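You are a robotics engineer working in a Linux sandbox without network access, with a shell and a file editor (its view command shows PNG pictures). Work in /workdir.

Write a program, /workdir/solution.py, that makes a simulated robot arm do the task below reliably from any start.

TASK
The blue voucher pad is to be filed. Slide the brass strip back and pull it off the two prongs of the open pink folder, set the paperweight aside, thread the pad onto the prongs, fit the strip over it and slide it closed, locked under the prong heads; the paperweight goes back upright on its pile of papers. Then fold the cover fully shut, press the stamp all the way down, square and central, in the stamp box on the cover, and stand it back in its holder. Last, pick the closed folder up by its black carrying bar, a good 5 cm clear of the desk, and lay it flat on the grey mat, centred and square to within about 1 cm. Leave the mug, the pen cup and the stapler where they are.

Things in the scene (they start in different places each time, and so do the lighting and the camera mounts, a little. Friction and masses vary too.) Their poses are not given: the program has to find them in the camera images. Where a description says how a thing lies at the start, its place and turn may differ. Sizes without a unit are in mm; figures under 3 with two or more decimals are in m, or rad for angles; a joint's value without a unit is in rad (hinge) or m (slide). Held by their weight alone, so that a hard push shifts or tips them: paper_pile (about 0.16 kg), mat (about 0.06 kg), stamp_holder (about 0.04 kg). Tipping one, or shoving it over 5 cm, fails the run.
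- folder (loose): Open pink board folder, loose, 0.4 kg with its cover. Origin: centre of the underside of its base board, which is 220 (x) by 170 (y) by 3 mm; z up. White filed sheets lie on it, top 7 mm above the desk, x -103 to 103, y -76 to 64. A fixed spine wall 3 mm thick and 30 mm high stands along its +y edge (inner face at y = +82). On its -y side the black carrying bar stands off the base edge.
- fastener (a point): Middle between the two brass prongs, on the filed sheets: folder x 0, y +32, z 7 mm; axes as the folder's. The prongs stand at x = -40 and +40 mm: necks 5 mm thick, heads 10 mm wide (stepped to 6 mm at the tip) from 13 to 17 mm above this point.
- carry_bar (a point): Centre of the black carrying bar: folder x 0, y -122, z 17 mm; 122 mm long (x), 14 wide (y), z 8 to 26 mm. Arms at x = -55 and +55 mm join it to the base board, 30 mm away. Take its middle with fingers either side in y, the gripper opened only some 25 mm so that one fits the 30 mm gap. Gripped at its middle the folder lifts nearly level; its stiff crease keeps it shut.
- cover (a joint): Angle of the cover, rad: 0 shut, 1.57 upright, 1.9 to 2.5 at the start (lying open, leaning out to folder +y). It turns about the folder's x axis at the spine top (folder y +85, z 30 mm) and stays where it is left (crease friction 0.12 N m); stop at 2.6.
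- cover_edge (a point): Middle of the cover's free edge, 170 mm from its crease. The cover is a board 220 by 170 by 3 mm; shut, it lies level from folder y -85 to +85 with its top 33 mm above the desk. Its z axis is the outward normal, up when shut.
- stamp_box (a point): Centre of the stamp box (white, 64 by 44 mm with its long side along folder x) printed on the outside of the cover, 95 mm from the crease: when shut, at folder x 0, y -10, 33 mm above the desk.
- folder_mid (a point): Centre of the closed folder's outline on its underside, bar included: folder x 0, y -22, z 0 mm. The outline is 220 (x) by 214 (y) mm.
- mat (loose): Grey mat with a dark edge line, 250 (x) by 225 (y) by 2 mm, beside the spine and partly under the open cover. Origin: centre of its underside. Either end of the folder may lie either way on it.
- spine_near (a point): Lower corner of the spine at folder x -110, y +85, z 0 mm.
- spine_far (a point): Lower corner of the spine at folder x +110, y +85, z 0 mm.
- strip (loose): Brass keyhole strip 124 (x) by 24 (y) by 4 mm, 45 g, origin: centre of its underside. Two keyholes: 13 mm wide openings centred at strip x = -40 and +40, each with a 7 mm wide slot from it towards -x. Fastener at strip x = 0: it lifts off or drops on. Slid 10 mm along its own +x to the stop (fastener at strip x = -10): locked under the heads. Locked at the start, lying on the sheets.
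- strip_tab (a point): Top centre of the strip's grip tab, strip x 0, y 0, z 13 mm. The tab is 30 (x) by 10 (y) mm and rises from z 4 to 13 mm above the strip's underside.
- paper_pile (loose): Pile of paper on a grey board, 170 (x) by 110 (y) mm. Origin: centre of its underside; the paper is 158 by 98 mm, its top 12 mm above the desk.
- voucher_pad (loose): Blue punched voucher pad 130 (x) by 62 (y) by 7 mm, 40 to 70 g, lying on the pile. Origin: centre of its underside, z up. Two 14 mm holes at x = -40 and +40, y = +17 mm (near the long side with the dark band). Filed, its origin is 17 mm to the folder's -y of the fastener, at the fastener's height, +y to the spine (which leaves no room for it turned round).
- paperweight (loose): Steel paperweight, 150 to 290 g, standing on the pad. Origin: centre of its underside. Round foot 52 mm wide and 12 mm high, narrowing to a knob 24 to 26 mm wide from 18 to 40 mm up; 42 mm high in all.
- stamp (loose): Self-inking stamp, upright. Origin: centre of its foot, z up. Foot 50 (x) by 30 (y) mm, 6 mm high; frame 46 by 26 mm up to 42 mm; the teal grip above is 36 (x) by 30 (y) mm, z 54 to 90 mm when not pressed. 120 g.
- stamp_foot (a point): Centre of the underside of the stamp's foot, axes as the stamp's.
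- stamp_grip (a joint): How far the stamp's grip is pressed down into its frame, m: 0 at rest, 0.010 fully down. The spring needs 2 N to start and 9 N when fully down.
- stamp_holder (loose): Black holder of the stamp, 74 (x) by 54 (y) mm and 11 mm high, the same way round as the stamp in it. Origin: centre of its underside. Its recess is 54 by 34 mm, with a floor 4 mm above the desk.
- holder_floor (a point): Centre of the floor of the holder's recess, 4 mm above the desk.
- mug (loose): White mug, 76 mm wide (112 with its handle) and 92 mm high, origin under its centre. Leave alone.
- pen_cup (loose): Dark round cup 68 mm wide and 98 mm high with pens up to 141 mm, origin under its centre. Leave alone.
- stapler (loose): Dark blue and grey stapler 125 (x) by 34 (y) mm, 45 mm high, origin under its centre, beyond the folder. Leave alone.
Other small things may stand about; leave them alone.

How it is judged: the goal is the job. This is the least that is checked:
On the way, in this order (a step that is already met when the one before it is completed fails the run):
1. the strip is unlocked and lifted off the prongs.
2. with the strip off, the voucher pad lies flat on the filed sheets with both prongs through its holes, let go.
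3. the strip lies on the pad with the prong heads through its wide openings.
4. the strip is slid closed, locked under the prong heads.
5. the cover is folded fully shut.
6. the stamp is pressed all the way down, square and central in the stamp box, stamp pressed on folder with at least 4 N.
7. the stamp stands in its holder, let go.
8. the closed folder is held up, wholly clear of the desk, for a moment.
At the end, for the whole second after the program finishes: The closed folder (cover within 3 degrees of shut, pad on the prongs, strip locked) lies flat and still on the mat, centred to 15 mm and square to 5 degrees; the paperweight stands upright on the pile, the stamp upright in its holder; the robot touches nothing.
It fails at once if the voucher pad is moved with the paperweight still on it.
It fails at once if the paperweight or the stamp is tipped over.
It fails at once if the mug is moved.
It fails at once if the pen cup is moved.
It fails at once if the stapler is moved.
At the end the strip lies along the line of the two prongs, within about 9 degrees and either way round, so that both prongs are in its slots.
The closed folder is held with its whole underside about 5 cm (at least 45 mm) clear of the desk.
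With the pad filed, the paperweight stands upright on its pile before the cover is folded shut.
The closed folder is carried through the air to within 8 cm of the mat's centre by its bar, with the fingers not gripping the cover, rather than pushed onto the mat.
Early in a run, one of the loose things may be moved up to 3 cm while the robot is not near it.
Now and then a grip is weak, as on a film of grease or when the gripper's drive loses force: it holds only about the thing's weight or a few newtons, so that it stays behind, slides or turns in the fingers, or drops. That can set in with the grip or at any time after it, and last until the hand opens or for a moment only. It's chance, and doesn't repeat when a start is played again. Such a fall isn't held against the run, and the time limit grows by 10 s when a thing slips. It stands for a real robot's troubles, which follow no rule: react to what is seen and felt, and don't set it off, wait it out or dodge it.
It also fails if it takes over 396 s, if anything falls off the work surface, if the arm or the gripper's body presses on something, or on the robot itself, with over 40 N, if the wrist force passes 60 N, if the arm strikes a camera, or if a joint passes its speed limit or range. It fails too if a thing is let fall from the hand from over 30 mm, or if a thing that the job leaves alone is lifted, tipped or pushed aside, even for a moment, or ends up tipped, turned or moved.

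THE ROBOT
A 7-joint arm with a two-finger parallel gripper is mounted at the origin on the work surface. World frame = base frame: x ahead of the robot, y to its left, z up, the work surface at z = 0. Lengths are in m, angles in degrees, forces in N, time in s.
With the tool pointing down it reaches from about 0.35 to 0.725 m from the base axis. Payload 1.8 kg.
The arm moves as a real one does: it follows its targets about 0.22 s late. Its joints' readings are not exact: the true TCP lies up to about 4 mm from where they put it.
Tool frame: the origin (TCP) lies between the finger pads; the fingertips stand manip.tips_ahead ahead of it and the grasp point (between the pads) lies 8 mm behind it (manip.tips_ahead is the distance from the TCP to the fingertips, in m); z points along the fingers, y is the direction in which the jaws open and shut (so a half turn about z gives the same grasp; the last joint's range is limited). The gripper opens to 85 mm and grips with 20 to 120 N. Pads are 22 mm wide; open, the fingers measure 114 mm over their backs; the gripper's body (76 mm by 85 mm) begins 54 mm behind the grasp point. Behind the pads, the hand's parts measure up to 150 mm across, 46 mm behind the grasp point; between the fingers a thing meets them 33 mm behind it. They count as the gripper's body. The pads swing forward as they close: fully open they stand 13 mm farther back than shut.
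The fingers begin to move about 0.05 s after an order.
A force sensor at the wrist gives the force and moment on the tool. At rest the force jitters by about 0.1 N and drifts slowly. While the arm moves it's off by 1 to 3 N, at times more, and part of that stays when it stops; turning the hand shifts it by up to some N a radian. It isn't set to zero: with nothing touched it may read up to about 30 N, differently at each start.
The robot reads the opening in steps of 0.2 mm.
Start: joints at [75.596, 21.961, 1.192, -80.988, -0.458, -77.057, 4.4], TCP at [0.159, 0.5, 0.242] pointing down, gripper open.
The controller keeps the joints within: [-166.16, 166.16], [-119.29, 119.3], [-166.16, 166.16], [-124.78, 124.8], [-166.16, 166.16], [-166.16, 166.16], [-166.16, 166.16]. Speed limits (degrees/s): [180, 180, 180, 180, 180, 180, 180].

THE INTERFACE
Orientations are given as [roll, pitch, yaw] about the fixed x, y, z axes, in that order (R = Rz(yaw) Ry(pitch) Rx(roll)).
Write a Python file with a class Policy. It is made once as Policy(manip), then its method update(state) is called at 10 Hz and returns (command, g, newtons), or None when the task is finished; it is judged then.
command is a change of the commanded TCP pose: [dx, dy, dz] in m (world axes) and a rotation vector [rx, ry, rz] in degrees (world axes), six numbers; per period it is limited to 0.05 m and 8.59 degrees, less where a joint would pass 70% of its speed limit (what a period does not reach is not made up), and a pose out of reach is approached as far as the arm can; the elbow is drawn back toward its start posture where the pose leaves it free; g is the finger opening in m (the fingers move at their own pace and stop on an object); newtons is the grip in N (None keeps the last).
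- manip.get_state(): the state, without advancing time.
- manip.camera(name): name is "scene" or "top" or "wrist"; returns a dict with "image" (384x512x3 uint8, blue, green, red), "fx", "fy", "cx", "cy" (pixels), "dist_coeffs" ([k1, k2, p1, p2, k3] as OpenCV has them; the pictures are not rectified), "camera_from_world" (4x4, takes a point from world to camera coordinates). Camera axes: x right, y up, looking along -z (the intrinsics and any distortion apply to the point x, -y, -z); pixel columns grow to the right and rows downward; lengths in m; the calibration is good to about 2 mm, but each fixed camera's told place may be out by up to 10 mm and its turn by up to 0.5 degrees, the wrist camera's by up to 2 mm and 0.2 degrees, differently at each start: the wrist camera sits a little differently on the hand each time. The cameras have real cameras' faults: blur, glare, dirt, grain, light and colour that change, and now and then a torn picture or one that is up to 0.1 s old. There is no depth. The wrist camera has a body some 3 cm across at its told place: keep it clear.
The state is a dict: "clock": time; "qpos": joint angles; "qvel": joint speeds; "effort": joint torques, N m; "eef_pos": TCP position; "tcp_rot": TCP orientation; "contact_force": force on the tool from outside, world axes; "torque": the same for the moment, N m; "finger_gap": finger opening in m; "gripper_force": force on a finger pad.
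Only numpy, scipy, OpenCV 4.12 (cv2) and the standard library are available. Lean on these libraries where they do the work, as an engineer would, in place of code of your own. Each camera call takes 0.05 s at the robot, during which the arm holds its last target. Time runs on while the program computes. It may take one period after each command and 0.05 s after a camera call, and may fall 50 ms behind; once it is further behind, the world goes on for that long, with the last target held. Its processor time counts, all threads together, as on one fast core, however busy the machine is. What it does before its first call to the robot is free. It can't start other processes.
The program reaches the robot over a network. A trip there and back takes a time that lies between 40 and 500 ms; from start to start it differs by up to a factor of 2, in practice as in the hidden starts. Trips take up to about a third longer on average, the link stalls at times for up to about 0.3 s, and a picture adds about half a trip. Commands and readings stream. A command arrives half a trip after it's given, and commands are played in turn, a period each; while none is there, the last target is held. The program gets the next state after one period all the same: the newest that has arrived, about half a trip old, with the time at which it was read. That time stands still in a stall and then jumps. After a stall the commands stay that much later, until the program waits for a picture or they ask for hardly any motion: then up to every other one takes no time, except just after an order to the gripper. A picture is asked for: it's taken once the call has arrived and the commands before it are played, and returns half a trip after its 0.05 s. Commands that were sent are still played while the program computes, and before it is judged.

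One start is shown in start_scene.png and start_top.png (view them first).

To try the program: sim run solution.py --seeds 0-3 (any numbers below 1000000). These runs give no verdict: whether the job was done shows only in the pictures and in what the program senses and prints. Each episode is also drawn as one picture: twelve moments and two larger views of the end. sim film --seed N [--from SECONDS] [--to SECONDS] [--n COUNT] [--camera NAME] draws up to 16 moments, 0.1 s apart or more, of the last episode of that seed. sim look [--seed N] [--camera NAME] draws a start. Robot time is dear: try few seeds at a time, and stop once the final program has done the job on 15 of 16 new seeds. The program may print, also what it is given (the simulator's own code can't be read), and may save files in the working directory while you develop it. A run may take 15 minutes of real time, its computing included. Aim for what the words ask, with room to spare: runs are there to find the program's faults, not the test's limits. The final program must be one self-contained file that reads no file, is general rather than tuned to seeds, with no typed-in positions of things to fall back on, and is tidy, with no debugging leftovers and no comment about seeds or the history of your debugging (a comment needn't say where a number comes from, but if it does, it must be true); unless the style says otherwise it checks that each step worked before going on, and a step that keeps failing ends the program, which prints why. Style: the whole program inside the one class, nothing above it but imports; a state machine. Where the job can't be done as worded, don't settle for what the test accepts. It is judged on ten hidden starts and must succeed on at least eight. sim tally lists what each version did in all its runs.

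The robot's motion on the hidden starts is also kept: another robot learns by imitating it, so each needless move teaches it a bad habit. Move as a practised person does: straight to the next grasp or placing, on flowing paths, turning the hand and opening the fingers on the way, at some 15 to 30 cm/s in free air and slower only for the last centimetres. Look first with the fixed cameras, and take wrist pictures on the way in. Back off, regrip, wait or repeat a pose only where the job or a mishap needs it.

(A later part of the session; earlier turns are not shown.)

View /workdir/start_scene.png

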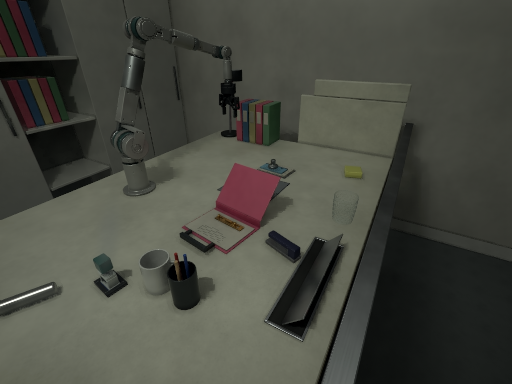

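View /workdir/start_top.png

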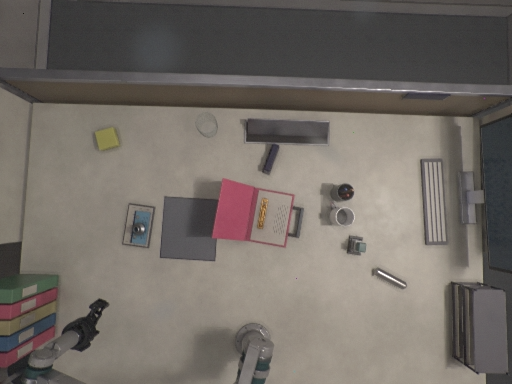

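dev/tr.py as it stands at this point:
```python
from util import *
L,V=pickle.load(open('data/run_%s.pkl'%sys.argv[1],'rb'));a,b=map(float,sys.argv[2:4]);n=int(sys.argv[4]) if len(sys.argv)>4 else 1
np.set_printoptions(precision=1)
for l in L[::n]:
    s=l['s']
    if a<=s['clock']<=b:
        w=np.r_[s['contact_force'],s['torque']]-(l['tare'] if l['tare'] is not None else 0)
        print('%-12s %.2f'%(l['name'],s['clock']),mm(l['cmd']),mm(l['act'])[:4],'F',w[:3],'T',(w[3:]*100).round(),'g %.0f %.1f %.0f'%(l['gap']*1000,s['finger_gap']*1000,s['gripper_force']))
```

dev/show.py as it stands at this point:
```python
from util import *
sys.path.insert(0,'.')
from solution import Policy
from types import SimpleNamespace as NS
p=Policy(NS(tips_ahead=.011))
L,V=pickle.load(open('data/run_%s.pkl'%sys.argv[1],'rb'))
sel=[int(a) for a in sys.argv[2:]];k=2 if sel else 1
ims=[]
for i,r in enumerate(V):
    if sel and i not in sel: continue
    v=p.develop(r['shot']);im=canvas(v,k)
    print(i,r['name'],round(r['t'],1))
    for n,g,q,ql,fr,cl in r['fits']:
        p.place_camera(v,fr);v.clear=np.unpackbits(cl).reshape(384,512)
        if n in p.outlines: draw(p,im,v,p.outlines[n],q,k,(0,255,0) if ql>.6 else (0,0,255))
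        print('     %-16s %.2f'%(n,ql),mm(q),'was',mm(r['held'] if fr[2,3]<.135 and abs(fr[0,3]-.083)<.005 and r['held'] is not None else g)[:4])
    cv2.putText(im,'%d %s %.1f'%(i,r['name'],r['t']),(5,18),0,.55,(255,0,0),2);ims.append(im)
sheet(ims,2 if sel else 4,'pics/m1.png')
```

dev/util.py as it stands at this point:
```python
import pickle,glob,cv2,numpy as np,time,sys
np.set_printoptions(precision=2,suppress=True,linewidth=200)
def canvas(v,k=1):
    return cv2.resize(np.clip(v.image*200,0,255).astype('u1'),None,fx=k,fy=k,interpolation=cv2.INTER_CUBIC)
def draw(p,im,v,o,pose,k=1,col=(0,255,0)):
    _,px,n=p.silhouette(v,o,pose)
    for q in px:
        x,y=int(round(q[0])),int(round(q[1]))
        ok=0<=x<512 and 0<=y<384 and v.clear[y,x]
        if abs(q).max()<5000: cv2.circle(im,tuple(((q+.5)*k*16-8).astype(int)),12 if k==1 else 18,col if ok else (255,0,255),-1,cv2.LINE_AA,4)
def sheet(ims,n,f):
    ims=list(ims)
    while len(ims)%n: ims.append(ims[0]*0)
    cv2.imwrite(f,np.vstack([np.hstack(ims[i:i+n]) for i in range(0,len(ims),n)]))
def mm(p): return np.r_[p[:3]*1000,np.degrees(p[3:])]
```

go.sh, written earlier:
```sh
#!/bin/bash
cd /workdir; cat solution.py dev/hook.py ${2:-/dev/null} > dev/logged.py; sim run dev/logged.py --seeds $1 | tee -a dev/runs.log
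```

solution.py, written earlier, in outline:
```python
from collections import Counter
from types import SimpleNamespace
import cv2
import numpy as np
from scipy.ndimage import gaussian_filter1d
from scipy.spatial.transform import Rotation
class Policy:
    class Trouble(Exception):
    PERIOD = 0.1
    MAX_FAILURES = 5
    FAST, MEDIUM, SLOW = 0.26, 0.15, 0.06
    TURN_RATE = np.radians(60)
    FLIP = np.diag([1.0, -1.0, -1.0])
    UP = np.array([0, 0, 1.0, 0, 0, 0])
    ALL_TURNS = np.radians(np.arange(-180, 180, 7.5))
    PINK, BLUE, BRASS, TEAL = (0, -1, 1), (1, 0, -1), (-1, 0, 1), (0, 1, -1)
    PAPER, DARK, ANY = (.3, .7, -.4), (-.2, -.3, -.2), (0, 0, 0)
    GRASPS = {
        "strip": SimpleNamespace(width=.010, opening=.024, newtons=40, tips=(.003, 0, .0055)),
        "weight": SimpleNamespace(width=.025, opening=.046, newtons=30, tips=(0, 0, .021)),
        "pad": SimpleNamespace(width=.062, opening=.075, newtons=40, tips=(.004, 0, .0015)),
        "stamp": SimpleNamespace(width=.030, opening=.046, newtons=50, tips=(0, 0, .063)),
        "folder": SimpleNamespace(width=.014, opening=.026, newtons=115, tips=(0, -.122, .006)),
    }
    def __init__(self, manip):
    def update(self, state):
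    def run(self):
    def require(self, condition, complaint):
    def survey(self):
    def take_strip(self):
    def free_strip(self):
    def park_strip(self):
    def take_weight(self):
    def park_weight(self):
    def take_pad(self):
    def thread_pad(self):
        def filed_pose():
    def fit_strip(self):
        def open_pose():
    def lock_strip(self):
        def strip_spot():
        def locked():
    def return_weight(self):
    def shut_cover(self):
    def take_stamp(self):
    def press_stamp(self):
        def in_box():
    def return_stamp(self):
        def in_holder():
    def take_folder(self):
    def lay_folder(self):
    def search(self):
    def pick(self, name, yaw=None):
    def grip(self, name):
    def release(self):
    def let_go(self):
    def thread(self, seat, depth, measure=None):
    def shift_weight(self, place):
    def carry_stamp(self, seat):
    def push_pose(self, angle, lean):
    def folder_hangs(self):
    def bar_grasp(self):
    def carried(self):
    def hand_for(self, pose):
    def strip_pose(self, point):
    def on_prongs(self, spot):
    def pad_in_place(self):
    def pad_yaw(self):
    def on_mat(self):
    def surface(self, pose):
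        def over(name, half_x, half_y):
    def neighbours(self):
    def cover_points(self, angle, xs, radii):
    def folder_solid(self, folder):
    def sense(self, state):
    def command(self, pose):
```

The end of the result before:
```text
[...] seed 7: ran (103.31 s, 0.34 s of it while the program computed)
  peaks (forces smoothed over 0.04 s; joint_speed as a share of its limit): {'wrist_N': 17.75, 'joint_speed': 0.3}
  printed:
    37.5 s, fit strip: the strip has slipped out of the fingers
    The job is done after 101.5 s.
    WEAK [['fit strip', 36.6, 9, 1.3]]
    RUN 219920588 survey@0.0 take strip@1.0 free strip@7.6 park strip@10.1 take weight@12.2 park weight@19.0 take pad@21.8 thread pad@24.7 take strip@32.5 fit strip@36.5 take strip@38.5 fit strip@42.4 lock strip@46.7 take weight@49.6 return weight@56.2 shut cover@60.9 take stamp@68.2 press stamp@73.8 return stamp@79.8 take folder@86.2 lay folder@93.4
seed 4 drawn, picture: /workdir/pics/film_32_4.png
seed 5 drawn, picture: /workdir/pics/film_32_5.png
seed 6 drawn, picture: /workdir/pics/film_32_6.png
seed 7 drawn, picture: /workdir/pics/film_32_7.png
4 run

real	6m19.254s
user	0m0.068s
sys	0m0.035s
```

```bash
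cd /workdir; python3 dev/tr.py 219919956 48.6 50.5; python3 dev/tr.py 219920428 40 46 2; python3 dev/tr.py 219920455 39.8 42.9 2;  python3 - <<'E'
import pickle,numpy as np
L,V=pickle.load(open('data/run_219920455.pkl','rb'))
F=np.array([l['s']['contact_force'] for l in L]);d=np.linalg.norm(F-np.median(F,0),axis=1);i=np.argsort(-d)[:5];print([(L[k]['name'],L[k]['s']['clock'],d[k].round()) for k in i])
E
python3 dev/show.py 219920428 | grep -A3 -E "lock|take strip"; python3 dev/show.py 219919956 | tail -32
```

View /workdir/pics/film_32_4.png

```text
take weight  48.60 [460.4 331.   32.8  11.9   0.1   0. ] [460.2 331.1  34.3  11.9] F [-1.   0.1  0. ] T [-0.  1. -1.] g 0 46.0 0
take weight  48.60 [460.4 331.   32.8  11.9   0.1   0. ] [460.2 331.1  34.3  11.9] F [-1.   0.1  0. ] T [-0.  1. -1.] g 0 46.0 0
take weight  48.77 [460.4 331.   32.8  11.9   0.1   0. ] [460.2 331.   33.1  11.9] F [-0.8  0.3 -0.2] T [ 1.  0. -2.] g 0 46.0 0
take weight  48.87 [460.4 331.   32.8  11.9   0.1   0. ] [460.1 331.   32.9  11.9] F [-0.6  0.  -0.2] T [ 2.  0. -1.] g 0 46.0 0
take weight  49.00 [460.4 331.   32.8  11.9   0.1   0. ] [459.9 330.8  32.7  11.9] F [-0.5  0.4 -0. ] T [ 0.  1. -1.] g 0 41.3 0
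take weight  49.12 [460.4 331.   32.8  11.9   0.1   0. ] [459.7 330.9  32.7  11.9] F [-1.6 -0.   6.6] T [24. 11. -2.] g 0 24.1 23
return weight 49.22 [460.4 331.   32.9  11.9   0.1   0. ] [459.8 330.9  32.7  11.9] F [-0.7  0.2  2.5] T [ 8.  4. -0.] g 0 23.9 31
return weight 49.32 [460.4 331.   34.5  11.9   0.1   0. ] [459.9 330.9  32.8  11.9] F [-1.   0.3  2.3] T [ 6.  3. -0.] g 0 23.9 31
return weight 49.42 [460.4 331.   39.5  11.9   0.1   0. ] [459.8 330.9  32.7  11.9] F [-1.   0.4  3.6] T [ 7.  2. -0.] g 0 24.3 20
return weight 49.52 [460.4 331.   47.9  11.9   0.1   0. ] [459.8 330.9  32.6  12. ] F [-0.   0.7  2.8] T [13. -6.  0.] g 0 24.4 18
return weight 49.58 [460.6 332.1  57.   11.9   0.1   0. ] [459.8 330.9  32.5  12. ] F [-0.6  0.4  2.8] T [7. 2. 1.] g 0 24.4 18
return weight 49.66 [461.6 337.3  63.5  11.9   0.1   0. ] [459.8 330.9  32.5  12. ] F [-0.7  0.5  2.9] T [5. 3. 1.] g 0 24.4 18
return weight 49.82 [463.7 347.9  66.3  11.9   0.1   0. ] [459.8 330.9  32.6  12. ] F [-0.7  0.5  1.9] T [ 6.  0. -1.] g 0 24.4 18
return weight 49.91 [466.5 362.   66.7  11.9   0.1   0. ] [459.7 330.8  32.6  12. ] F [-0.3  0.8 -0.4] T [ 8. -8. -0.] g 0 24.4 18
return weight 50.02 [469.4 376.7  66.7  11.9   0.1   0. ] [459.1 330.2  33.3  11.9] F [-0.5  0.4 -0.9] T [ 6. -6. -1.] g 0 24.4 17
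return weight 50.10 [472.4 391.4  66.7  11.9   0.1   0. ] [458.3 329.8  36.4  11.8] F [-1.7 -0.3 -1.8] T [ 1.  2. -1.] g 0 24.4 15
return weight 50.21 [475.3 406.1  66.7  11.9   0.1   0. ] [458.9 330.   45.4  11.9] F [-0.4 -0.6 -0.9] T [-1. -1. -0.] g 0 24.4 13
return weight 50.31 [475.3 406.1  66.7  11.9   0.1   0. ] [462.  331.2  55.3  11.9] F [-0.8 -0.1  1.3] T [-3. -5.  0.] g 46 16.7 0
return weight 50.38 [475.3 406.1  66.7  11.9   0.1   0. ] [464.3 335.   59.3  11.4] F [-1.2  1.3 -1.9] T [ 9. -1. -2.] g 46 5.8 0
fit strip    40.14 [ 541.6 -123.1   30.8   15.1   -0.    -0. ] [ 541.3 -123.3   36.9   15.1] F [-0.   0.3  0.5] T [-1.  0.  0.] g 0 8.3 42
fit strip    40.31 [ 541.6 -123.1   30.8   15.1   -0.    -0. ] [ 541.3 -123.4   35.    15.1] F [-0.4  0.4  0.6] T [ 0.  0. -1.] g 0 8.3 42
lock strip   40.53 [ 541.6 -123.1   30.8   15.1   -0.    -0. ] [ 541.2 -123.4   32.1   15.1] F [-0.2 -0.2  0.1] T [-1.  1. -1.] g 0 8.3 42
lock strip   40.75 [ 541.6 -123.1   30.8   15.1   -0.    -0. ] [ 541.3 -123.6   31.4   15.1] F [-0.4  0.4  1.3] T [5. 4. 0.] g 0 8.3 42
lock strip   40.93 [ 541.6 -123.1   31.1   15.1   -0.    -0. ] [ 541.4 -123.7   31.4   15.1] F [-0.3  0.4  2.2] T [ 3.  8. -0.] g 0 8.3 42
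lock strip   41.15 [ 543.  -122.7   31.7   15.1   -0.    -0. ] [ 541.4 -123.7   31.4   15.1] F [-0.5  0.2  3.1] T [ 2. 10.  1.] g 0 8.3 42
lock strip   41.32 [ 546.8 -121.7   31.7   15.1   -0.    -0. ] [ 541.4 -123.7   31.3   15.1] F [-0.5 -0.   3.7] T [ 2. 10. -0.] g 0 8.3 42
lock strip   41.54 [ 550.7 -120.7   31.7   15.1   -0.    -0. ] [ 541.4 -123.7   31.3   15.1] F [-0.5  0.3  4.6] T [ 2. 11. -1.] g 0 8.3 42
lock strip   41.74 [ 552.9 -120.1   31.7   15.1   -0.    -0. ] [ 541.8 -123.7   31.3   15. ] F [-1.4  0.5  7.9] T [ 3. 23.  0.] g 0 8.3 43
lock strip   41.95 [ 553.  -120.1   31.7   15.1   -0.    -0. ] [ 544.9 -124.2   31.3   14.8] F [-1.5  0.3  6.9] T [ 5. 21. -1.] g 0 8.3 43
lock strip   42.14 [ 553.  -120.1   31.7   15.1   -0.    -0. ] [ 547.3 -124.5   31.3   14.7] F [-2.9  0.6  8.4] T [ 7. 45. -1.] g 0 8.3 43
lock strip   42.35 [ 553.  -120.1   31.7   15.1   -0.    -0. ] [ 548.6 -124.6   31.3   14.4] F [-2.3 -0.1  7.5] T [ 4. 36. -2.] g 0 8.3 43
lock strip   42.91 [ 553.9 -120.    31.8   15.    -0.    -0. ] [ 548.9 -124.6   31.3   14.3] F [-2.1 -0.1  7.5] T [ 3. 36. -0.] g 0 8.3 43
lock strip   43.10 [ 557.  -119.6   31.8   14.7   -0.    -0. ] [ 548.9 -124.6   31.3   14.3] F [-2.1 -0.2  7.8] T [ 3. 36. -0.] g 0 8.3 43
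lock strip   43.29 [ 557.3 -119.6   31.8   14.7   -0.    -0. ] [ 548.9 -124.6   31.3   14.3] F [-2.4 -0.   7.9] T [ 4. 40.  1.] g 0 8.3 43
lock strip   43.51 [ 557.3 -119.6   31.8   14.7   -0.    -0. ] [ 551.  -124.5   31.3   13.9] F [-1.9 -0.1  7.3] T [ 1. 36. -2.] g 0 8.3 43
lock strip   43.59 [ 557.3 -119.6   31.8   14.7   -0.    -0. ] [ 552.  -124.4   31.3   13.8] F [-2.1  0.1  7. ] T [ 2. 34. -2.] g 0 8.3 43
lock strip   43.91 [ 557.4 -119.6   31.8   14.7   -0.    -0. ] [ 553.1 -124.3   31.3   13.7] F [-2.1  0.3  7.5] T [ 2. 36. -4.] g 0 8.3 43
lock strip   44.52 [ 560.2 -119.4   31.8   14.3   -0.    -0. ] [ 553.1 -124.3   31.3   13.7] F [-2.5  0.2  7. ] T [ 0. 35. -3.] g 0 8.3 43
lock strip   44.71 [ 563.2 -119.2   31.8   13.8   -0.    -0. ] [ 553.1 -124.3   31.3   13.7] F [-2.3 -0.   7.4] T [ 0. 36. -3.] g 0 8.3 43
lock strip   44.92 [ 563.4 -119.2   31.8   13.8   -0.    -0. ] [ 554.7 -124.2   31.3   13.5] F [-2.3 -0.3  6.8] T [ 1. 35. -3.] g 0 8.3 43
lock strip   45.12 [ 563.4 -119.2   31.8   13.8   -0.    -0. ] [ 557.8 -124.    31.3   13.1] F [-2.  -0.5  7.1] T [-1. 34. -3.] g 0 8.3 43
lock strip   45.28 [ 563.4 -119.2   31.8   13.8   -0.    -0. ] [ 559.  -123.9   31.3   12.9] F [-1.8  0.4  7.1] T [ 1. 34. -3.] g 0 8.3 43
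lock strip   45.52 [ 563.4 -119.2   31.8   13.8   -0.    -0. ] [ 559.3 -123.9   31.3   12.8] F [-1.8  0.1  7.4] T [ 0. 35. -2.] g 0 8.3 43
fit strip    39.83 [551.7 -13.3  31.4   0.9  -0.1  -0.1] [551.8 -13.6  35.6   0.9] F [ 0.2 -0.7 -0.1] T [-4. -4.  0.] g 0 8.3 42
fit strip    40.03 [551.7 -13.3  31.4   0.9  -0.1  -0.1] [551.8 -13.7  33.3   0.9] F [ 0.2 -1.   0.3] T [-3. -3.  0.] g 0 8.3 42
lock strip   40.23 [551.7 -13.3  31.4   0.9  -0.1  -0.1] [551.8 -13.8  31.9   0.8] F [ 0.3 -1.2  0.3] T [-5. -2.  1.] g 0 8.3 42
lock strip   40.43 [551.7 -13.3  31.4   0.9  -0.1  -0.1] [551.8 -13.8  31.7   0.9] F [ 0.3 -1.4  0.4] T [-5. -2.  1.] g 0 8.3 42
lock strip   40.62 [551.9 -13.3  32.1   0.9  -0.1  -0.1] [551.8 -13.8  31.7   0.9] F [ 0.5 -1.3  0.6] T [-4. -1.  1.] g 0 8.3 42
lock strip   40.83 [555.1 -13.2  32.3   0.9  -0.1  -0.1] [551.8 -13.7  31.7   0.9] F [ 0.3 -1.2  0.5] T [-5. -1.  0.] g 0 8.3 42
lock strip   40.98 [559.1 -13.2  32.3   0.9  -0.1  -0.1] [551.8 -13.7  31.7   0.9] F [ 0.4 -1.   0.5] T [-4. -1.  1.] g 0 8.3 42
lock strip   41.23 [562.8 -13.1  32.3   0.9  -0.1  -0.1] [551.4 -13.8  31.5   0.9] F [-0.1 -1.2  1.4] T [-2.  2. -0.] g 0 8.3 42
lock strip   41.40 [563.5 -13.1  32.3   0.9  -0.1  -0.1] [555.  -13.6  31.8   0.9] F [ 0.2 -0.7  0.1] T [-3. -1.  1.] g 0 8.3 42
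lock strip   41.63 [563.5 -13.1  32.3   0.9  -0.1  -0.1] [560.4 -13.4  32.3   0.9] F [ 0.3 -0.8 -0.5] T [-5. -6.  1.] g 0 8.3 42
lock strip   41.83 [563.5 -13.1  32.3   0.9  -0.1  -0.1] [562.4 -13.5  32.3   0.8] F [-0.4 -1.1  0.4] T [-5. 11.  1.] g 0 8.3 42
lock strip   42.02 [563.5 -13.1  32.3   0.9  -0.1  -0.1] [563.4 -13.6  32.5   0.8] F [-0.5 -1.2  0.2] T [-2. 14.  1.] g 0 8.3 42
lock strip   42.56 [563.5 -13.1  32.3   0.9  -0.1  -0.1] [563.5 -13.6  32.5   0.8] F [-1.  -1.2  0.1] T [-4. 15.  2.] g 24 8.3 42
lock strip   42.74 [563.5 -13.1  32.3   0.9  -0.1  -0.1] [563.5 -13.6  32.5   0.8] F [-1.  -1.1  0.1] T [-5. 16.  1.] g 24 8.3 42
[('park weight', 21.0083, np.float64(33.0)), ('park weight', 20.8917, np.float64(33.0)), ('park weight', 20.8, np.float64(31.0)), ('park weight', 20.7, np.float64(27.0)), ('return stamp', 71.9167, np.float64(18.0))]
2 take strip 5.0
     open folder      0.97 [ 547.49 -154.2    -0.72   14.99    0.      0.  ] was [ 546.31 -153.38    0.     15.  ]
     strip            0.97 [ 549.   -121.05    6.28   14.97    0.      0.  ] was [ 549.22 -121.29    6.28   14.99]
3 free strip 9.9
--
6 take strip 33.9
     open folder      0.96 [ 547.74 -154.16   -0.21   14.95    0.      0.  ] was [ 547.75 -154.49   -0.86   15.08]
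     strip            1.00 [ 561.76 -209.13    7.29   15.09    0.      0.  ] was [ 562.44 -209.23    7.29   14.95]
     pad              0.93 [ 543.55 -139.78    7.48   14.83    0.      0.  ] was [ 543.87 -139.67    7.19   14.95]
--
8 lock strip 42.5
     strip            1.00 [ -2.59   0.09 -17.22   0.02   0.03   0.05] was [ -2.32   0.   -17.22   0.  ]
     open folder      1.00 [ 549.34 -154.71   -0.72   14.74    0.      0.  ] was [ 547.69 -154.63   -0.78   15.11]
9 lock strip 43.9
     strip            1.00 [ -2.6    0.14 -17.24   0.03   0.04   0.05] was [ -2.59   0.09 -17.22   0.02]
     open folder      1.00 [ 552.93 -154.6    -0.73   13.8     0.      0.  ] was [ 553.34 -154.71   -0.72   14.74]
10 lock strip 45.5
     strip            1.00 [ -2.47   0.16 -17.25   0.03   0.05   0.05] was [ -2.6    0.14 -17.24   0.03]
     open folder      1.00 [ 558.45 -154.19   -0.73   12.78    0.      0.  ] was [ 556.93 -154.6    -0.73   13.8 ]
11 take strip 49.2
     open folder      0.96 [ 558.2  -154.06   -0.58   12.73    0.      0.  ] was [ 558.45 -154.19   -0.73   12.78]
     strip            1.00 [ 556.49 -123.53   13.8    13.17    0.38   -0.05] was [ 556.73 -123.52   14.71   13.76]
     strip            1.00 [ 556.56 -123.53   14.1    13.13    0.      0.  ] was [ 556.49 -123.53   14.1    13.17]
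--
12 lock strip 53.4
     strip            1.00 [ -2.41   0.01 -17.13   0.     0.03   0.04] was [ -2.72   0.   -17.1    0.  ]
     open folder      1.00 [ 558.71 -154.3    -0.62   12.78    0.      0.  ] was [ 558.2  -154.06   -0.58   12.73]
13 take weight 58.2
     stamp from above 0.45 [ 605.9  -405.54    0.     17.53    0.      0.  ] was [ 606.87 -406.      0.     15.  ]
17 shut cover 61.8
     open folder      1.00 [ 526.68 -130.23    0.     -3.24    0.      0.  ] was [ 524.65 -130.73    0.     -2.45]
     stamp from above 0.45 [ 605.4  -406.04    0.     16.93    0.      0.  ] was [ 606.87 -406.      0.     15.  ]
18 shut cover 61.8
     open folder      1.00 [ 526.68 -130.25    0.     -3.24    0.      0.  ] was [ 524.65 -130.73    0.     -2.45]
     stamp from above 0.46 [ 606.04 -406.09    0.     17.42    0.      0.  ] was [ 606.87 -406.      0.     15.  ]
19 shut cover 61.8
     open folder      1.00 [ 526.67 -130.23    0.     -3.24    0.      0.  ] was [ 524.65 -130.73    0.     -2.45]
     stamp from above 0.44 [ 605.89 -405.47    0.   -162.44    0.      0.  ] was [ 606.87 -406.      0.   -165.  ]
20 shut cover 61.8
     open folder      1.00 [ 526.69 -130.26    0.     -3.23    0.      0.  ] was [ 524.65 -130.73    0.     -2.45]
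     stamp from above 0.46 [ 605.62 -405.28    0.   -162.41    0.      0.  ] was [ 606.87 -406.      0.   -165.  ]
21 shut cover 61.8
     open folder      0.99 [ 526.69 -130.24    0.     -3.22    0.      0.  ] was [ 524.65 -130.73    0.     -2.45]
     stamp from above 0.45 [ 605.94 -405.78    0.   -162.51    0.      0.  ] was [ 606.87 -406.      0.   -165.  ]
22 shut cover 61.8
     open folder      1.00 [ 526.68 -130.24    0.     -3.23    0.      0.  ] was [ 524.65 -130.73    0.     -2.45]
     stamp from above 0.44 [ 605.91 -405.54    0.     17.44    0.      0.  ] was [ 606.87 -406.      0.     15.  ]
23 shut cover 61.8
     open folder      0.99 [ 526.71 -130.24    0.     -3.24    0.      0.  ] was [ 524.65 -130.73    0.     -2.45]
     stamp from above 0.46 [ 605.86 -405.98    0.   -162.87    0.      0.  ] was [ 606.87 -406.      0.   -165.  ]
24 shut cover 61.8
     open folder      0.99 [ 526.74 -130.26    0.     -3.25    0.      0.  ] was [ 524.65 -130.73    0.     -2.45]
     stamp from above 0.46 [ 605.72 -405.25    0.   -162.36    0.      0.  ] was [ 606.87 -406.      0.   -165.  ]
25 shut cover 61.8
     open folder      1.00 [ 526.68 -130.23    0.     -3.26    0.      0.  ] was [ 524.65 -130.73    0.     -2.45]
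     stamp from above 0.40 [ 605.4 -405.2    0.    17.4    0.     0. ] was [ 606.87 -406.      0.     15.  ]
26 shut cover 61.8
     open folder      1.00 [ 526.66 -130.23    0.     -3.24    0.      0.  ] was [ 524.65 -130.73    0.     -2.45]
     stamp from above 0.48 [ 606.42 -407.14    0.   -162.67    0.      0.  ] was [ 606.87 -406.      0.   -165.  ]
27 shut cover 61.8
```

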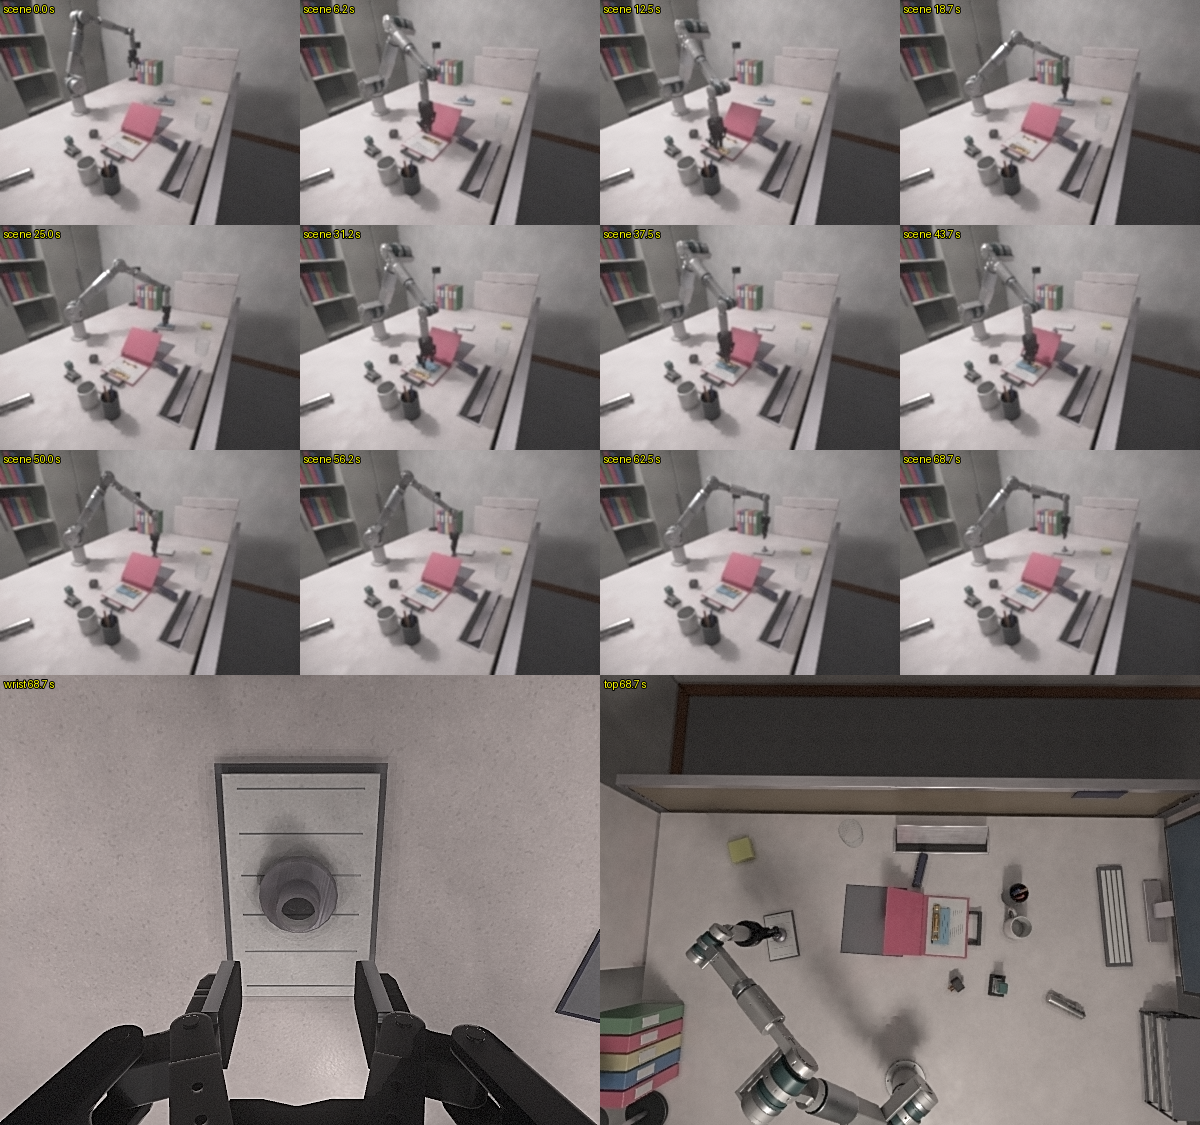

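```bash
cd /workdir; python3 dev/tr.py 219920455 19.6 21.3 2; python3 dev/show.py 219920455 | grep -A3 "take weight"; cat > dev/t9.py <<'E'
from util import *
sys.path.insert(0,'.')
from solution import Policy
from types import SimpleNamespace as NS
p=Policy(NS(tips_ahead=.011))
V=pickle.load(open('data/run_219919956.pkl','rb'))[1]
v=p.develop(V[17]['shot']);im=canvas(v,4)[560:1200,1000:1700]
print(p.peaks(v,p.TEAL,.009,.085,6))
V2=pickle.load(open('data/run_219920455.pkl','rb'))[1]
v2=p.develop(V2[4]['shot'])
cv2.imwrite('pics/m1.png',np.hstack([im,cv2.resize(canvas(v2),(853,640))]))
D=[pickle.load(open(f,'rb')) for f in sorted(glob.glob('data/start_*'))]
for d in D:
    a=p.peaks(p.develop(d['scene']),p.TEAL,.009,.078,2);b=p.peaks(p.develop(d['top']),p.TEAL,.009,.09,3)
    print(np.array(a)[:,:2].ravel()*1000,np.array(b)[:,:2].ravel()*1000)
E
python3 dev/t9.py
```

View /workdir/pics/m1.png

```text
park weight  19.71 [306.3 434.9  63.7  -2.4   0.    0. ] [363.  454.7  75.5  -2.3] F [ 0.2  1.1 -2.3] T [ 2. -2. -2.] g 0 23.5 30
park weight  19.91 [305.5 434.7  47.5  -2.4   0.    0. ] [334.8 445.4  75.4  -2.3] F [ 1.1  0.3 -2.1] T [ 1. -4. -1.] g 0 23.5 30
park weight  20.08 [305.5 434.7  38.3  -2.4   0.    0. ] [315.1 438.5  71.2  -2.3] F [-0.7 -0.3 -1.3] T [2. 3. 0.] g 0 23.5 30
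park weight  20.29 [305.5 434.7  33.8  -2.4   0.    0. ] [308.1 436.1  59.7  -2.3] F [-0.5  0.7 -2. ] T [6. 1. 0.] g 0 23.5 30
park weight  20.51 [305.5 434.7  33.4  -2.4   0.    0. ] [306.2 434.8  45.1  -2.4] F [ 0.4  0.5 -2.2] T [ 3.  1. -0.] g 0 23.5 30
park weight  20.70 [305.5 434.7  33.4  -2.4   0.    0. ] [308.9 436.4  43.8  -2.2] F [-4.1 -2.9 26.3] T [-59.  78.   0.] g 0 23.5 32
park weight  20.89 [305.5 434.7  33.4  -2.4   0.    0. ] [310.  437.2  43.7  -2.2] F [-5.4 -3.3 32.8] T [-74.  94.   2.] g 46 23.5 33
take pad     21.11 [305.5 434.7  33.5  -2.4   0.    0. ] [309.3 438.2  38.4  -2.5] F [ 2.1  3.7 -1.5] T [ 26. -13.  -1.] g 46 30.6 0
take pad     21.30 [305.5 434.7  40.1  -2.4   0.    0. ] [308.5 432.8  34.4  -2.6] F [ 0.6 -0.9 -0.2] T [-10.  -2.  -0.] g 46 46.0 0
4 take weight 15.7
     pad              0.94 [456.21 481.37  10.37  -2.4    0.     0.  ] was [454.82 481.55  12.    -2.7 ]
     pile             0.88 [456.49 476.6   -0.33  -3.09   0.     0.  ] was [455.64 477.06  -1.63  -3.05]
     weight           0.58 [448.79 482.27  18.35  -2.4    0.     0.  ] was [448.21 483.37  18.35  -2.4 ]
--
9 take weight 46.6
     weight           0.60 [310.99 437.06   0.67  -2.4    0.21  -0.21] was [310.   436.66   0.67  -2.4 ]
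10 return weight 53.5
     weight           0.65 [457.12 476.2   12.67  -3.09   0.28  -0.27] was [456.49 476.6   12.67  -3.09]
[array([ 0.57, -0.07,  0.08]), array([0.22, 0.77, 0.08]), array([ 0.52, -0.07,  0.08]), array([ 0.6 , -0.08,  0.08]), array([ 0.46, -0.07,  0.08]), array([0.41, 0.01, 0.08])]
[606.22 337.84 591.16 376.84] [ 630.76 -236.71  433.    132.25  491.86  124.87]
[657.93 -72.97 648.67 -42.09] [ 489.67 -402.44  469.6   -49.02  530.88  -79.16]
[293.87 717.48 264.6  749.78] [540.41  25.21 509.91  18.25 594.24  39.39]
[ 485.13 -387.1   493.73  269.41] [ 490.5  -392.86  551.65  -72.5   505.79  -73.27]
[259.72 753.82 652.    49.07] [561.71 -73.75 531.26 -73.73 218.91 766.12]
[ 576.98 -378.36  277.48  743.74] [ 574.43 -372.    550.72    8.67  665.79   44.52]
[ 518.15 -418.97  495.19  315.65] [ 526.96 -420.73  568.43  -62.83  508.2   -56.69]
[274.88 744.16 318.09 231.62] [ 516.9  -415.41  214.    767.38  550.08  -97.97]
[302.63 722.93 320.84 686.96] [227.82 758.95 471.53 202.24 466.88  67.08]
[486.69 332.14 511.92 320.61] [ 510.35 -287.98  609.45  -39.94  489.42   40.09]
[ 288.24  738.5   299.88 -298.8 ] [ 293.72 -299.56  543.61   24.25  533.01  475.18]
[248.05 756.74 276.1  727.57] [ 203.52  771.99  580.88 -402.43  567.37 -103.81]
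[ 423.29  194.17  530.82 -442.84] [560.14  18.2  229.37 760.36 590.55  10.7 ]
[294.01 727.21 311.16 693.05] [ 535.23 -260.86  457.43  258.28  465.29 -402.8 ]
[285.22 723.87 256.2  753.9 ] [505.09  93.44 557.97 102.61 460.06  84.54]
[ 300.24 -320.7   292.43  738.  ] [ 220.87  766.74  292.04 -316.87  547.41   84.77]
[522.16 269.45 438.86 278.66] [230.19 746.34 579.14 -86.55 510.62 -84.36]
[275.17 743.01 376.34 388.01] [ 569.07 -248.5   466.98    6.08  217.35  765.24]
[492.48 264.19 467.47 274.73] [ 309.62 -303.35  228.19  762.14  542.51  -77.06]
[ 337.76 -379.86  466.82  288.83] [229.72 759.66 528.26 -65.72 468.11 -58.12]
```

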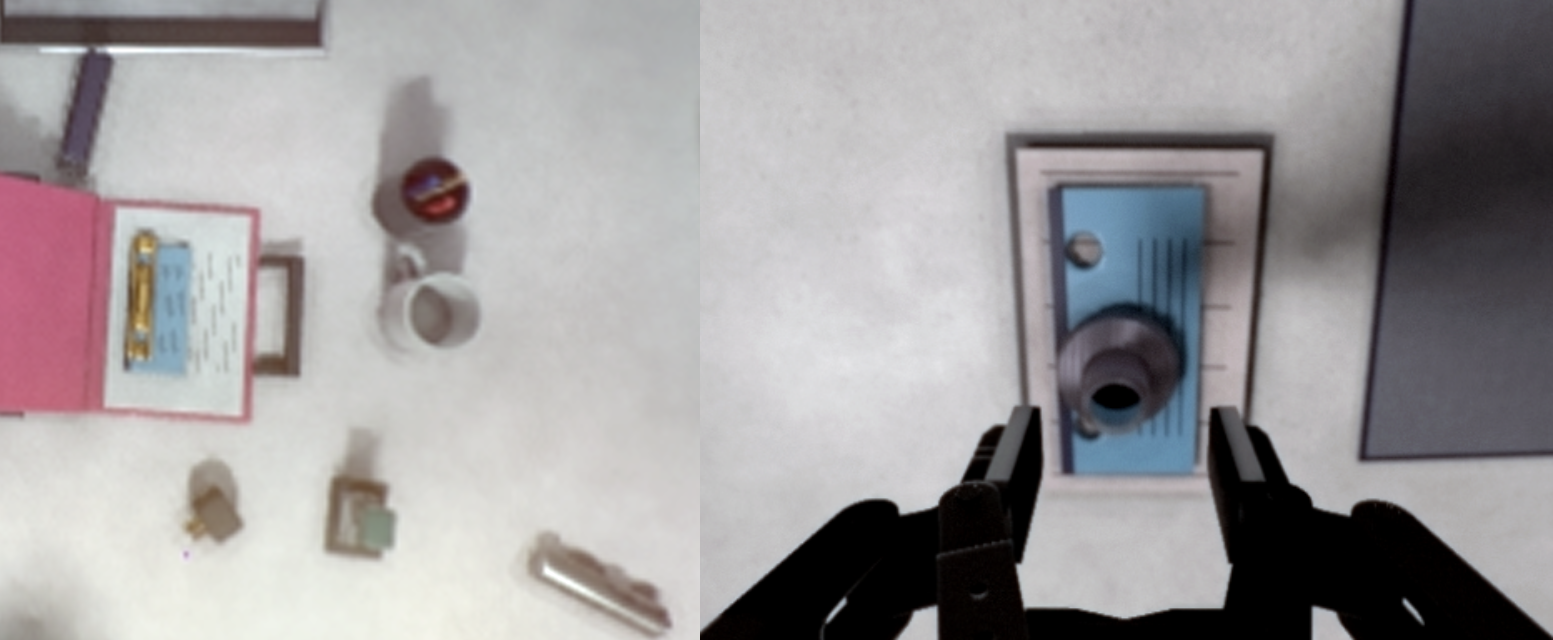

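```bash
cd /workdir && wc -l solution.py && sed -n 1,420p solution.py
```

```bash
cd /workdir && sed -n 420,800p solution.py
```

```bash
cd /workdir && sed -n 800,1200p solution.py; cat dev/hook.py dev/go.sh dev/ed.py
```

```text
1201 solution.py
from collections import Counter
from types import SimpleNamespace

import cv2
import numpy as np
from scipy.ndimage import gaussian_filter1d
from scipy.spatial.transform import Rotation


class Policy:
    """Files the voucher pad, shuts and stamps the folder, and lays it on the mat.

    A state machine. Each state is a generator that yields one command a period and returns the
    name of the next state, or raises Trouble, which leads to that state's retry state.

    A pose is (x, y, z, yaw, pitch, roll) in m and rad. The hand's frame is the tool frame turned
    half round its x axis, so that z is up when the fingers point down; the camera is on its +x side.
    Things are found by fitting their known outlines to the edges in a picture.
    """

    class Trouble(Exception):
        """A step did not work."""

    PERIOD = 0.1
    MAX_FAILURES = 5
    FAST, MEDIUM, SLOW = 0.26, 0.15, 0.06
    TURN_RATE = np.radians(60)
    FLIP = np.diag([1.0, -1.0, -1.0])
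    UP = np.array([0, 0, 1.0, 0, 0, 0])
    ALL_TURNS = np.radians(np.arange(-180, 180, 7.5))

    # Colour contrasts as weights on (blue, green, red): higher inside a thing than around it.
    PINK, BLUE, BRASS, TEAL = (0, -1, 1), (1, 0, -1), (-1, 0, 1), (0, 1, -1)
    PAPER, DARK, ANY = (.3, .7, -.4), (-.2, -.3, -.2), (0, 0, 0)

    # Per thing: width between the fingers, opening to come in with, grip force, and the place
    # of the fingertips in the thing's frame.
    GRASPS = {
        "strip": SimpleNamespace(width=.010, opening=.024, newtons=40, tips=(.003, 0, .0055)),
        "weight": SimpleNamespace(width=.025, opening=.046, newtons=30, tips=(0, 0, .021)),
        "pad": SimpleNamespace(width=.062, opening=.075, newtons=40, tips=(.004, 0, .0015)),
        "stamp": SimpleNamespace(width=.030, opening=.046, newtons=50, tips=(0, 0, .063)),
        "folder": SimpleNamespace(width=.014, opening=.026, newtons=115, tips=(0, -.122, .006)),
    }

    def __init__(self, manip):
        self.manip = manip
        self.outlines = self.build_outlines()
        self.states = {  # name: (state, state to go on with after trouble)
            "survey": (self.survey, "survey"),
            "take strip": (self.take_strip, "search"),
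            "free strip": (self.free_strip, "take strip"),
            "park strip": (self.park_strip, "take strip"),
            "take weight": (self.take_weight, "search"),
            "park weight": (self.park_weight, "take weight"),
            "take pad": (self.take_pad, "search"),
            "thread pad": (self.thread_pad, "take pad"),
            "fit strip": (self.fit_strip, "take strip"),
            "lock strip": (self.lock_strip, "take strip"),
            "return weight": (self.return_weight, "take weight"),
            "shut cover": (self.shut_cover, "shut cover"),
            "take stamp": (self.take_stamp, "search"),
            "press stamp": (self.press_stamp, "take stamp"),
            "return stamp": (self.return_stamp, "take stamp"),
            "take folder": (self.take_folder, "take folder"),
            "lay folder": (self.lay_folder, "take folder"),
            "search": (self.search, "search"),
        }
        self.poses = {}             # where each thing is believed to be
        self.unsure = set()         # things that may have moved since they were last seen
        self.cover = None           # angle of the cover
        self.aside = None           # free place for the paperweight, in the pile's frame
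        self.filed = self.stamped = False
        self.fell = False           # whether a thing has just fallen from high up
        self.wanted = None          # the thing being fetched or carried
        self.held = None            # its pose in the hand, while it is gripped
        self.held_gap = None        # the opening with which it was gripped
        self.hand = None            # commanded pose of the hand
        self.actual = None          # measured pose of the hand
        self.trims = 0
        self.mat_spot = None        # the mat's pose in the frame of the shut folder
        self.gap, self.newtons = .085, 40
        self.told_mount = self.mount = None
        self.state = self.wrench = self.tare = None
        self.machine = self.run()

    def update(self, state):
        self.sense(state)
        return next(self.machine, None)

    def run(self):
        name, failures = "survey", Counter()
        while name != "done":
            state, retry = self.states[name]
            try:
                name = yield from state()
            except self.Trouble as trouble:
                failures[name] += 1
                print(f"{self.state['clock']:.1f} s, {name}: {trouble}")
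                yield from self.let_go()
                if failures[name] >= self.MAX_FAILURES:
                    print(f"Stopping: '{name}' failed {failures[name]} times, last because {trouble}.")
                    return
                name, self.fell = "search" if self.fell else retry, False
        print(f"The job is done after {self.state['clock']:.1f} s.")

    def require(self, condition, complaint):
        if not condition:
            raise self.Trouble(complaint)

    # ================================================================ states

    def survey(self):
        """Calibrate the wrist camera and find the folder and the pile from above."""
        if self.mount is None:
            self.hand = self.actual.copy()
            self.calibrate_wrist()
        yield from self.hold(1)
        yield from self.observe(self.see_start, "top")
        self.trim()
        return "take strip"

    def take_strip(self):
        """Grip the strip by its tab, wherever it lies."""
        self.wanted = "strip"
        folder = self.poses["folder"]
        spot = self.relative(folder, self.poses["strip"])
        yaw = self.facing(self.poses["strip"])
        over = self.at(folder, [spot[0], min(spot[1], .01), .09])
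        yield from self.travel(self.level(over, yaw), self.GRASPS["strip"].opening)
        pad_in_place = yield from self.observe(self.see_strip)
        if self.filed and not pad_in_place:
            self.filed, self.wanted = False, "pad"
            raise self.Trouble("the pad does not lie flat on the prongs")
        spot = self.relative(self.poses["folder"], self.poses["strip"])
        on_prongs = self.on_prongs(spot)
        if not self.filed and not on_prongs and spot[1] + .062 * abs(np.sin(spot[3])) < -.05:
            return "take weight"
        yield from self.pick("strip")
        if self.filed:
            return "lock strip" if on_prongs else "fit strip"
        return "free strip" if on_prongs else "park strip"

    def free_strip(self):
        """Slide the wide openings under the prong heads and lift the strip off."""
        folder = self.poses["folder"]
        spot = self.relative(folder, self.carried())
        under = self.hand - [*self.turn(folder)[:, 0] * spot[0], 0, 0, 0] + .005 * self.UP
        yield from self.move((under, .022), (under + .002 * self.UP, .006), (under + .012 * self.UP, .025),
                             (under + .023 * self.UP, self.SLOW), blend=.3)
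        yield from self.observe(self.see_fastener)
        self.require(self.poses["folder"][2] < folder[2] + .004, "the strip has caught on a prong")
        return "park strip"

    def park_strip(self):
        """Lay the strip on the sheets, clear of where the pad goes."""
        goal = self.hand_for(self.strip_pose([0, -.057, .0075]))
        height = max(self.hand[2], goal[2] + .026)
        yield from self.move((self.at_height(self.hand, height), self.SLOW),
                             (self.at_height(goal, height), self.MEDIUM), (goal, self.SLOW), blend=.5)
        yield from self.release()
        return "take weight"

    def take_weight(self):
        """Grip the paperweight by its knob."""
        self.wanted = "weight"
        yaw = self.pad_yaw() if not self.filed else self.facing(self.poses["pile"])
        yield from self.travel(self.level([*self.poses["weight"][:2], .115], yaw), self.GRASPS["weight"].opening)
        yield from self.observe(self.see_weight)
        self.poses["weight"][3] = yaw if self.filed else self.pad_yaw()
        yield from self.pick("weight", self.poses["weight"][3])
        return "return weight" if self.filed else "park weight"

    def park_weight(self):
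        """Stand the paperweight on the desk beside the pile."""
        yield from self.shift_weight(self.at(self.poses["pile"], self.aside))
        return "take pad"

    def take_pad(self):
        """Grip the pad across its width."""
        self.wanted = "pad"
        if "pad" in self.unsure:
            over = self.level(self.poses["pad"][:3] + [0, 0, .09], self.pad_yaw())
            yield from self.travel(over, self.GRASPS["pad"].opening)
            yield from self.observe(lambda view: self.see_astray(view, "pad"))
            if self.pad_in_place():
                self.filed = True
                return "take strip"
        yield from self.pick("pad", self.pad_yaw())
        return "thread pad"

    def thread_pad(self):
        """Carry the pad over the cover and lower it onto the prongs."""
        def filed_pose():
            return self.compose(self.poses["folder"], self.level([0, .015, .007]))

        yield from self.travel(self.hand_for(filed_pose()) + .03 * self.UP, rise=.025, radius=.07)
        yield from self.thread(filed_pose, .017)
        yield from self.release()
        self.filed = True
        return "take strip"

    def fit_strip(self):
        """Lower the strip's wide openings over the prong heads, onto the pad."""
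        def open_pose():
            return self.strip_pose([0, .032, .014])

        over = self.hand_for(open_pose()) + .022 * self.UP
        height = max(over[2], self.hand[2] + .012)
        yield from self.move((self.at_height(self.hand, height), .1), (self.at_height(over, height), self.MEDIUM),
                             blend=.5)
        yield from self.thread(open_pose, .010)
        return "lock strip"

    def lock_strip(self):
        """Ease the strip off the pad and slide it to its stop under the prong heads."""
        def strip_spot():
            return self.relative(self.poses["folder"], self.compose(self.actual, self.held))

        def locked():
            return strip_spot()[0] * np.cos(strip_spot()[3]) > .0093 and self.on_prongs(strip_spot())

        yield from self.hold(3)
        for beyond in (.0018, .004, .006):
            stop = self.hand_for(self.strip_pose([(.01 + beyond) * np.cos(strip_spot()[3]), .032, .0153]))
            yield from self.move((self.at_height(self.hand, stop[2]), .005), (stop, .02), blend=.3)
            yield from self.hold(2)
            yield from self.observe(self.see_fastener, touching=True)
            if locked():
                break
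        self.require(locked(), "the strip is not locked")
        yield from self.release()
        return "take weight"

    def return_weight(self):
        """Stand the paperweight on the middle of the pile, and see that it stands there."""
        middle = self.at(self.poses["pile"], [0, 0, .012])
        yield from self.shift_weight(middle)
        yield from self.move((self.hand + .06 * self.UP, self.MEDIUM))
        yield from self.observe(self.see_weight)
        self.require(np.linalg.norm(self.poses["weight"][:2] - middle[:2]) < .02, "the weight is not on the pile")
        return "shut cover"

    def shut_cover(self):
        """Push the cover round its crease with the shut fingers, and press it home."""
        self.wanted = None
        yield from self.observe(self.see_desk, "top")
        folder = self.poses["folder"]
        angles = np.linspace(self.cover + .22, .03, 20)
        for lean in np.radians([30, 22, 15, 8, 0]):
            arc = [self.push_pose(angle, lean) for angle in angles]
            if all(self.reachable(pose) for pose in arc):
                break
        entry = arc[0] + [*self.turn(folder) @ [0, .025, .02], 0, 0, 0]
        outside = self.relative(folder, self.hand)[1] > self.relative(folder, arc[0])[1]
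        yield from self.travel(entry, 0.0, then=[(pose, .13) for pose in arc[:-1]] + [(arc[-1], .05)],
                               avoid_cover=not outside)
        self.tare = self.wrench.copy()
        shut = self.push_pose(0, lean)
        free = yield from self.creep(shut - .005 * self.UP, .01, 4, lead=.005)
        self.require(not free and self.actual[2] < shut[2] + .004, "the cover is not felt to shut")
        self.cover = 0.0
        return "take stamp"

    def take_stamp(self):
        """Grip the stamp, and on the way in see from above that the cover is shut and where the mat is."""
        self.wanted = "stamp"
        stamp = self.poses["stamp"]
        yield from self.travel(self.level(stamp[:3] + [0, 0, .175], self.facing(stamp)), self.GRASPS["stamp"].opening)
        yield from self.observe(self.see_stamp)
        if "mat" not in self.poses:
            yield from self.observe(self.see_mat, "top")
        yield from self.pick("stamp")
        return "return stamp" if self.stamped else "press stamp"

    def press_stamp(self):
        """Stand the stamp in the box on the cover and press until it is felt to bottom."""
        def in_box():
            return self.aligned(self.compose(self.poses["folder"], self.level([0, -.01, .033])), self.carried())

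        yield from self.carry_stamp(in_box())
        yield from self.observe(self.see_stamp_over_cover)
        standing = self.hand_for(in_box())
        yield from self.move((standing + .01 * self.UP, self.SLOW), (standing - .009 * self.UP, .03), blend=.3)
        free = yield from self.creep(standing - .0125 * self.UP, .02, 14, lead=.008, wait=False)
        if free:
            free = yield from self.creep(standing - .02 * self.UP, .0035, 14, lead=.007)
        self.require(not free, "the stamp slides in the fingers")
        self.require(self.actual[2] < standing[2] - .006, "the stamp stopped short")
        self.stamped = True
        return "return stamp"

    def return_stamp(self):
        """Stand the stamp in the recess of its holder."""
        def in_holder():
            return self.aligned(self.poses["holder"] + .004 * self.UP, self.carried())

        yield from self.carry_stamp(in_holder())
        yield from self.thread(in_holder, .007, self.see_stamp_over_holder)
        yield from self.release()
        return "take folder"

    def take_folder(self):
        """Grip the carrying bar and hold the folder up clear of the desk."""
        self.wanted = "folder"
        folder = self.poses["folder"]
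        over = self.level(self.at(folder, [0, -.09, .17]), self.facing(folder))
        yield from self.travel(over, self.GRASPS["folder"].opening)
        yield from self.observe(self.see_bar)
        grasp = self.bar_grasp()
        yield from self.move((grasp + .135 * self.UP, self.MEDIUM), (grasp + .035 * self.UP, self.MEDIUM),
                             (grasp, self.SLOW))
        yield from self.grip("folder")
        yield from self.move((self.hand + .015 * self.UP, self.SLOW), (self.hand + .085 * self.UP, self.MEDIUM))
        yield from self.settle(.008)
        self.require(self.folder_hangs(), "the folder does not hang level in the fingers")
        return "lay folder"

    def lay_folder(self):
        """Carry the folder to the mat, lay it down, and see that it lies centred and square."""
        goal = self.hand_for(self.on_mat())
        over = self.at_height(goal, self.hand[2])
        unturned = self.hand + .25 * (over - self.hand) * [1, 1, 0, 0, 0, 0]
        yield from self.move((unturned, .2), (over, .2), (goal + .04 * self.UP, .1), (goal + .016 * self.UP, .05))
        yield from self.creep(goal, .025, 4, lead=.007)
        yield from self.release()
        clear = self.level(self.at(self.poses["folder"], [0, -.09, .15]), self.hand[3])
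        yield from self.move((self.hand + .04 * self.UP, .1), (clear, .2))
        yield from self.observe(self.see_result)
        error = self.relative(self.on_mat(), self.poses["folder"])
        self.require(np.hypot(*error[:2]) < .008 and abs(error[3]) < np.radians(3), "the folder lies off centre")
        return "done"

    def search(self):
        """Look from high up for a thing that is not where it was expected."""
        name = self.wanted
        guess = self.poses[name]
        yield from self.travel(self.level([*guess[:2], .24], self.hand[3]), self.GRASPS[name].opening)
        view = yield from self.look()
        if name == "weight":
            pose = self.locate(view, name, self.level([*guess[:2], .01]), .12, least=.4)
        elif name == "stamp":
            pose = self.discover(view, "stamp grip", self.TEAL, .012, self.surface(guess), top=.11)
        else:
            pose = self.discover(view, name, *((self.BLUE, .025) if name == "pad" else (self.BRASS, .012)), .01, depth=.01)
        self.poses[name] = pose if name == "pad" else self.aligned(pose, guess)
        self.unsure.add(name)
        return "take " + name

    # ================================================================ handling

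    def pick(self, name, yaw=None):
        """Come down on a thing and grip it."""
        thing, grasp = self.poses[name], self.GRASPS[name]
        yaw = self.facing(thing) if yaw is None else yaw
        frame = self.aligned(thing, self.level(thing[:3], yaw))
        goal = self.compose(frame, self.level(np.add(grasp.tips, [0, 0, self.tips(grasp.width)])))
        over = goal + .03 * self.UP
        if np.linalg.norm(self.hand[:2] - goal[:2]) > .03 and self.hand[2] < over[2] + .03:
            yield from self.travel(over, grasp.opening, then=[(goal, self.SLOW)])
        else:
            yield from self.move((over, self.MEDIUM), (goal, self.SLOW))
        yield from self.grip(name)

    def grip(self, name):
        """Close the fingers and check by their opening that the thing is between them."""
        grasp = self.GRASPS[name]
        yield from self.hold(2)
        self.gap, self.newtons, self.tare = 0.0, grasp.newtons, self.wrench.copy()
        for _ in range(25):
            before = self.state
            yield from self.hold(1)
            gap = self.state["finger_gap"]
            still = self.state["clock"] > before["clock"] and abs(gap - before["finger_gap"]) < .0005
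            if still and (gap < grasp.width + .003 or self.state["gripper_force"] > 2):
                break
        self.unsure.add(name)
        self.require(-.0045 < gap - grasp.width < .002, f"the fingers closed to {gap * 1000:.0f} mm on the {name}")
        self.require(self.state["gripper_force"] > .4 * grasp.newtons, f"the grip on the {name} is weak")
        self.held_gap = gap
        self.held = self.relative(self.actual, self.poses[name])
        if name != "folder":
            self.held[[1, 3]] = 0.0, np.pi * round(self.held[3] / np.pi)

    def release(self):
        """Open the fingers where the thing now rests."""
        yield from self.hold(2)
        self.poses[self.wanted], self.held = self.carried(), None
        self.unsure.discard(self.wanted)
        self.gap = self.GRASPS[self.wanted].opening
        yield from self.hold(3)

    def let_go(self):
        """After trouble: put down whatever is still held, open the fingers and draw back."""
        name = self.wanted
        if self.held is not None:
            thing = self.carried()
            drop = thing[2] - self.surface(thing)
            try:
                if drop > 0:
                    yield from self.creep(self.hand - drop * self.UP, .04, 6, lead=.008)
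                yield from self.move((self.at_height(self.hand, max(self.hand[2], self.actual[2])), self.SLOW))
                yield from self.release()
            except self.Trouble as trouble:
                print(trouble)
        if name is not None:
            self.unsure.add(name)
            if self.gap == 0:
                self.gap = self.GRASPS[name].opening
                yield from self.hold(3)
        if self.hand[2] < .12:
            yield from self.move((self.hand + .03 * self.UP, .1), blend=.3)

    def thread(self, seat, depth, measure=None):
        """Lower the held thing into a seat that it enters for the last `depth`, sighting it first."""
        for _ in range(3):
            yield from self.observe(measure or self.see_fastener)
            goal = self.hand_for(seat()) + .0004 * self.UP
            yield from self.move((goal + (depth + .006) * self.UP, self.SLOW), (goal + (depth + .002) * self.UP, .02),
                                 blend=.3)
```

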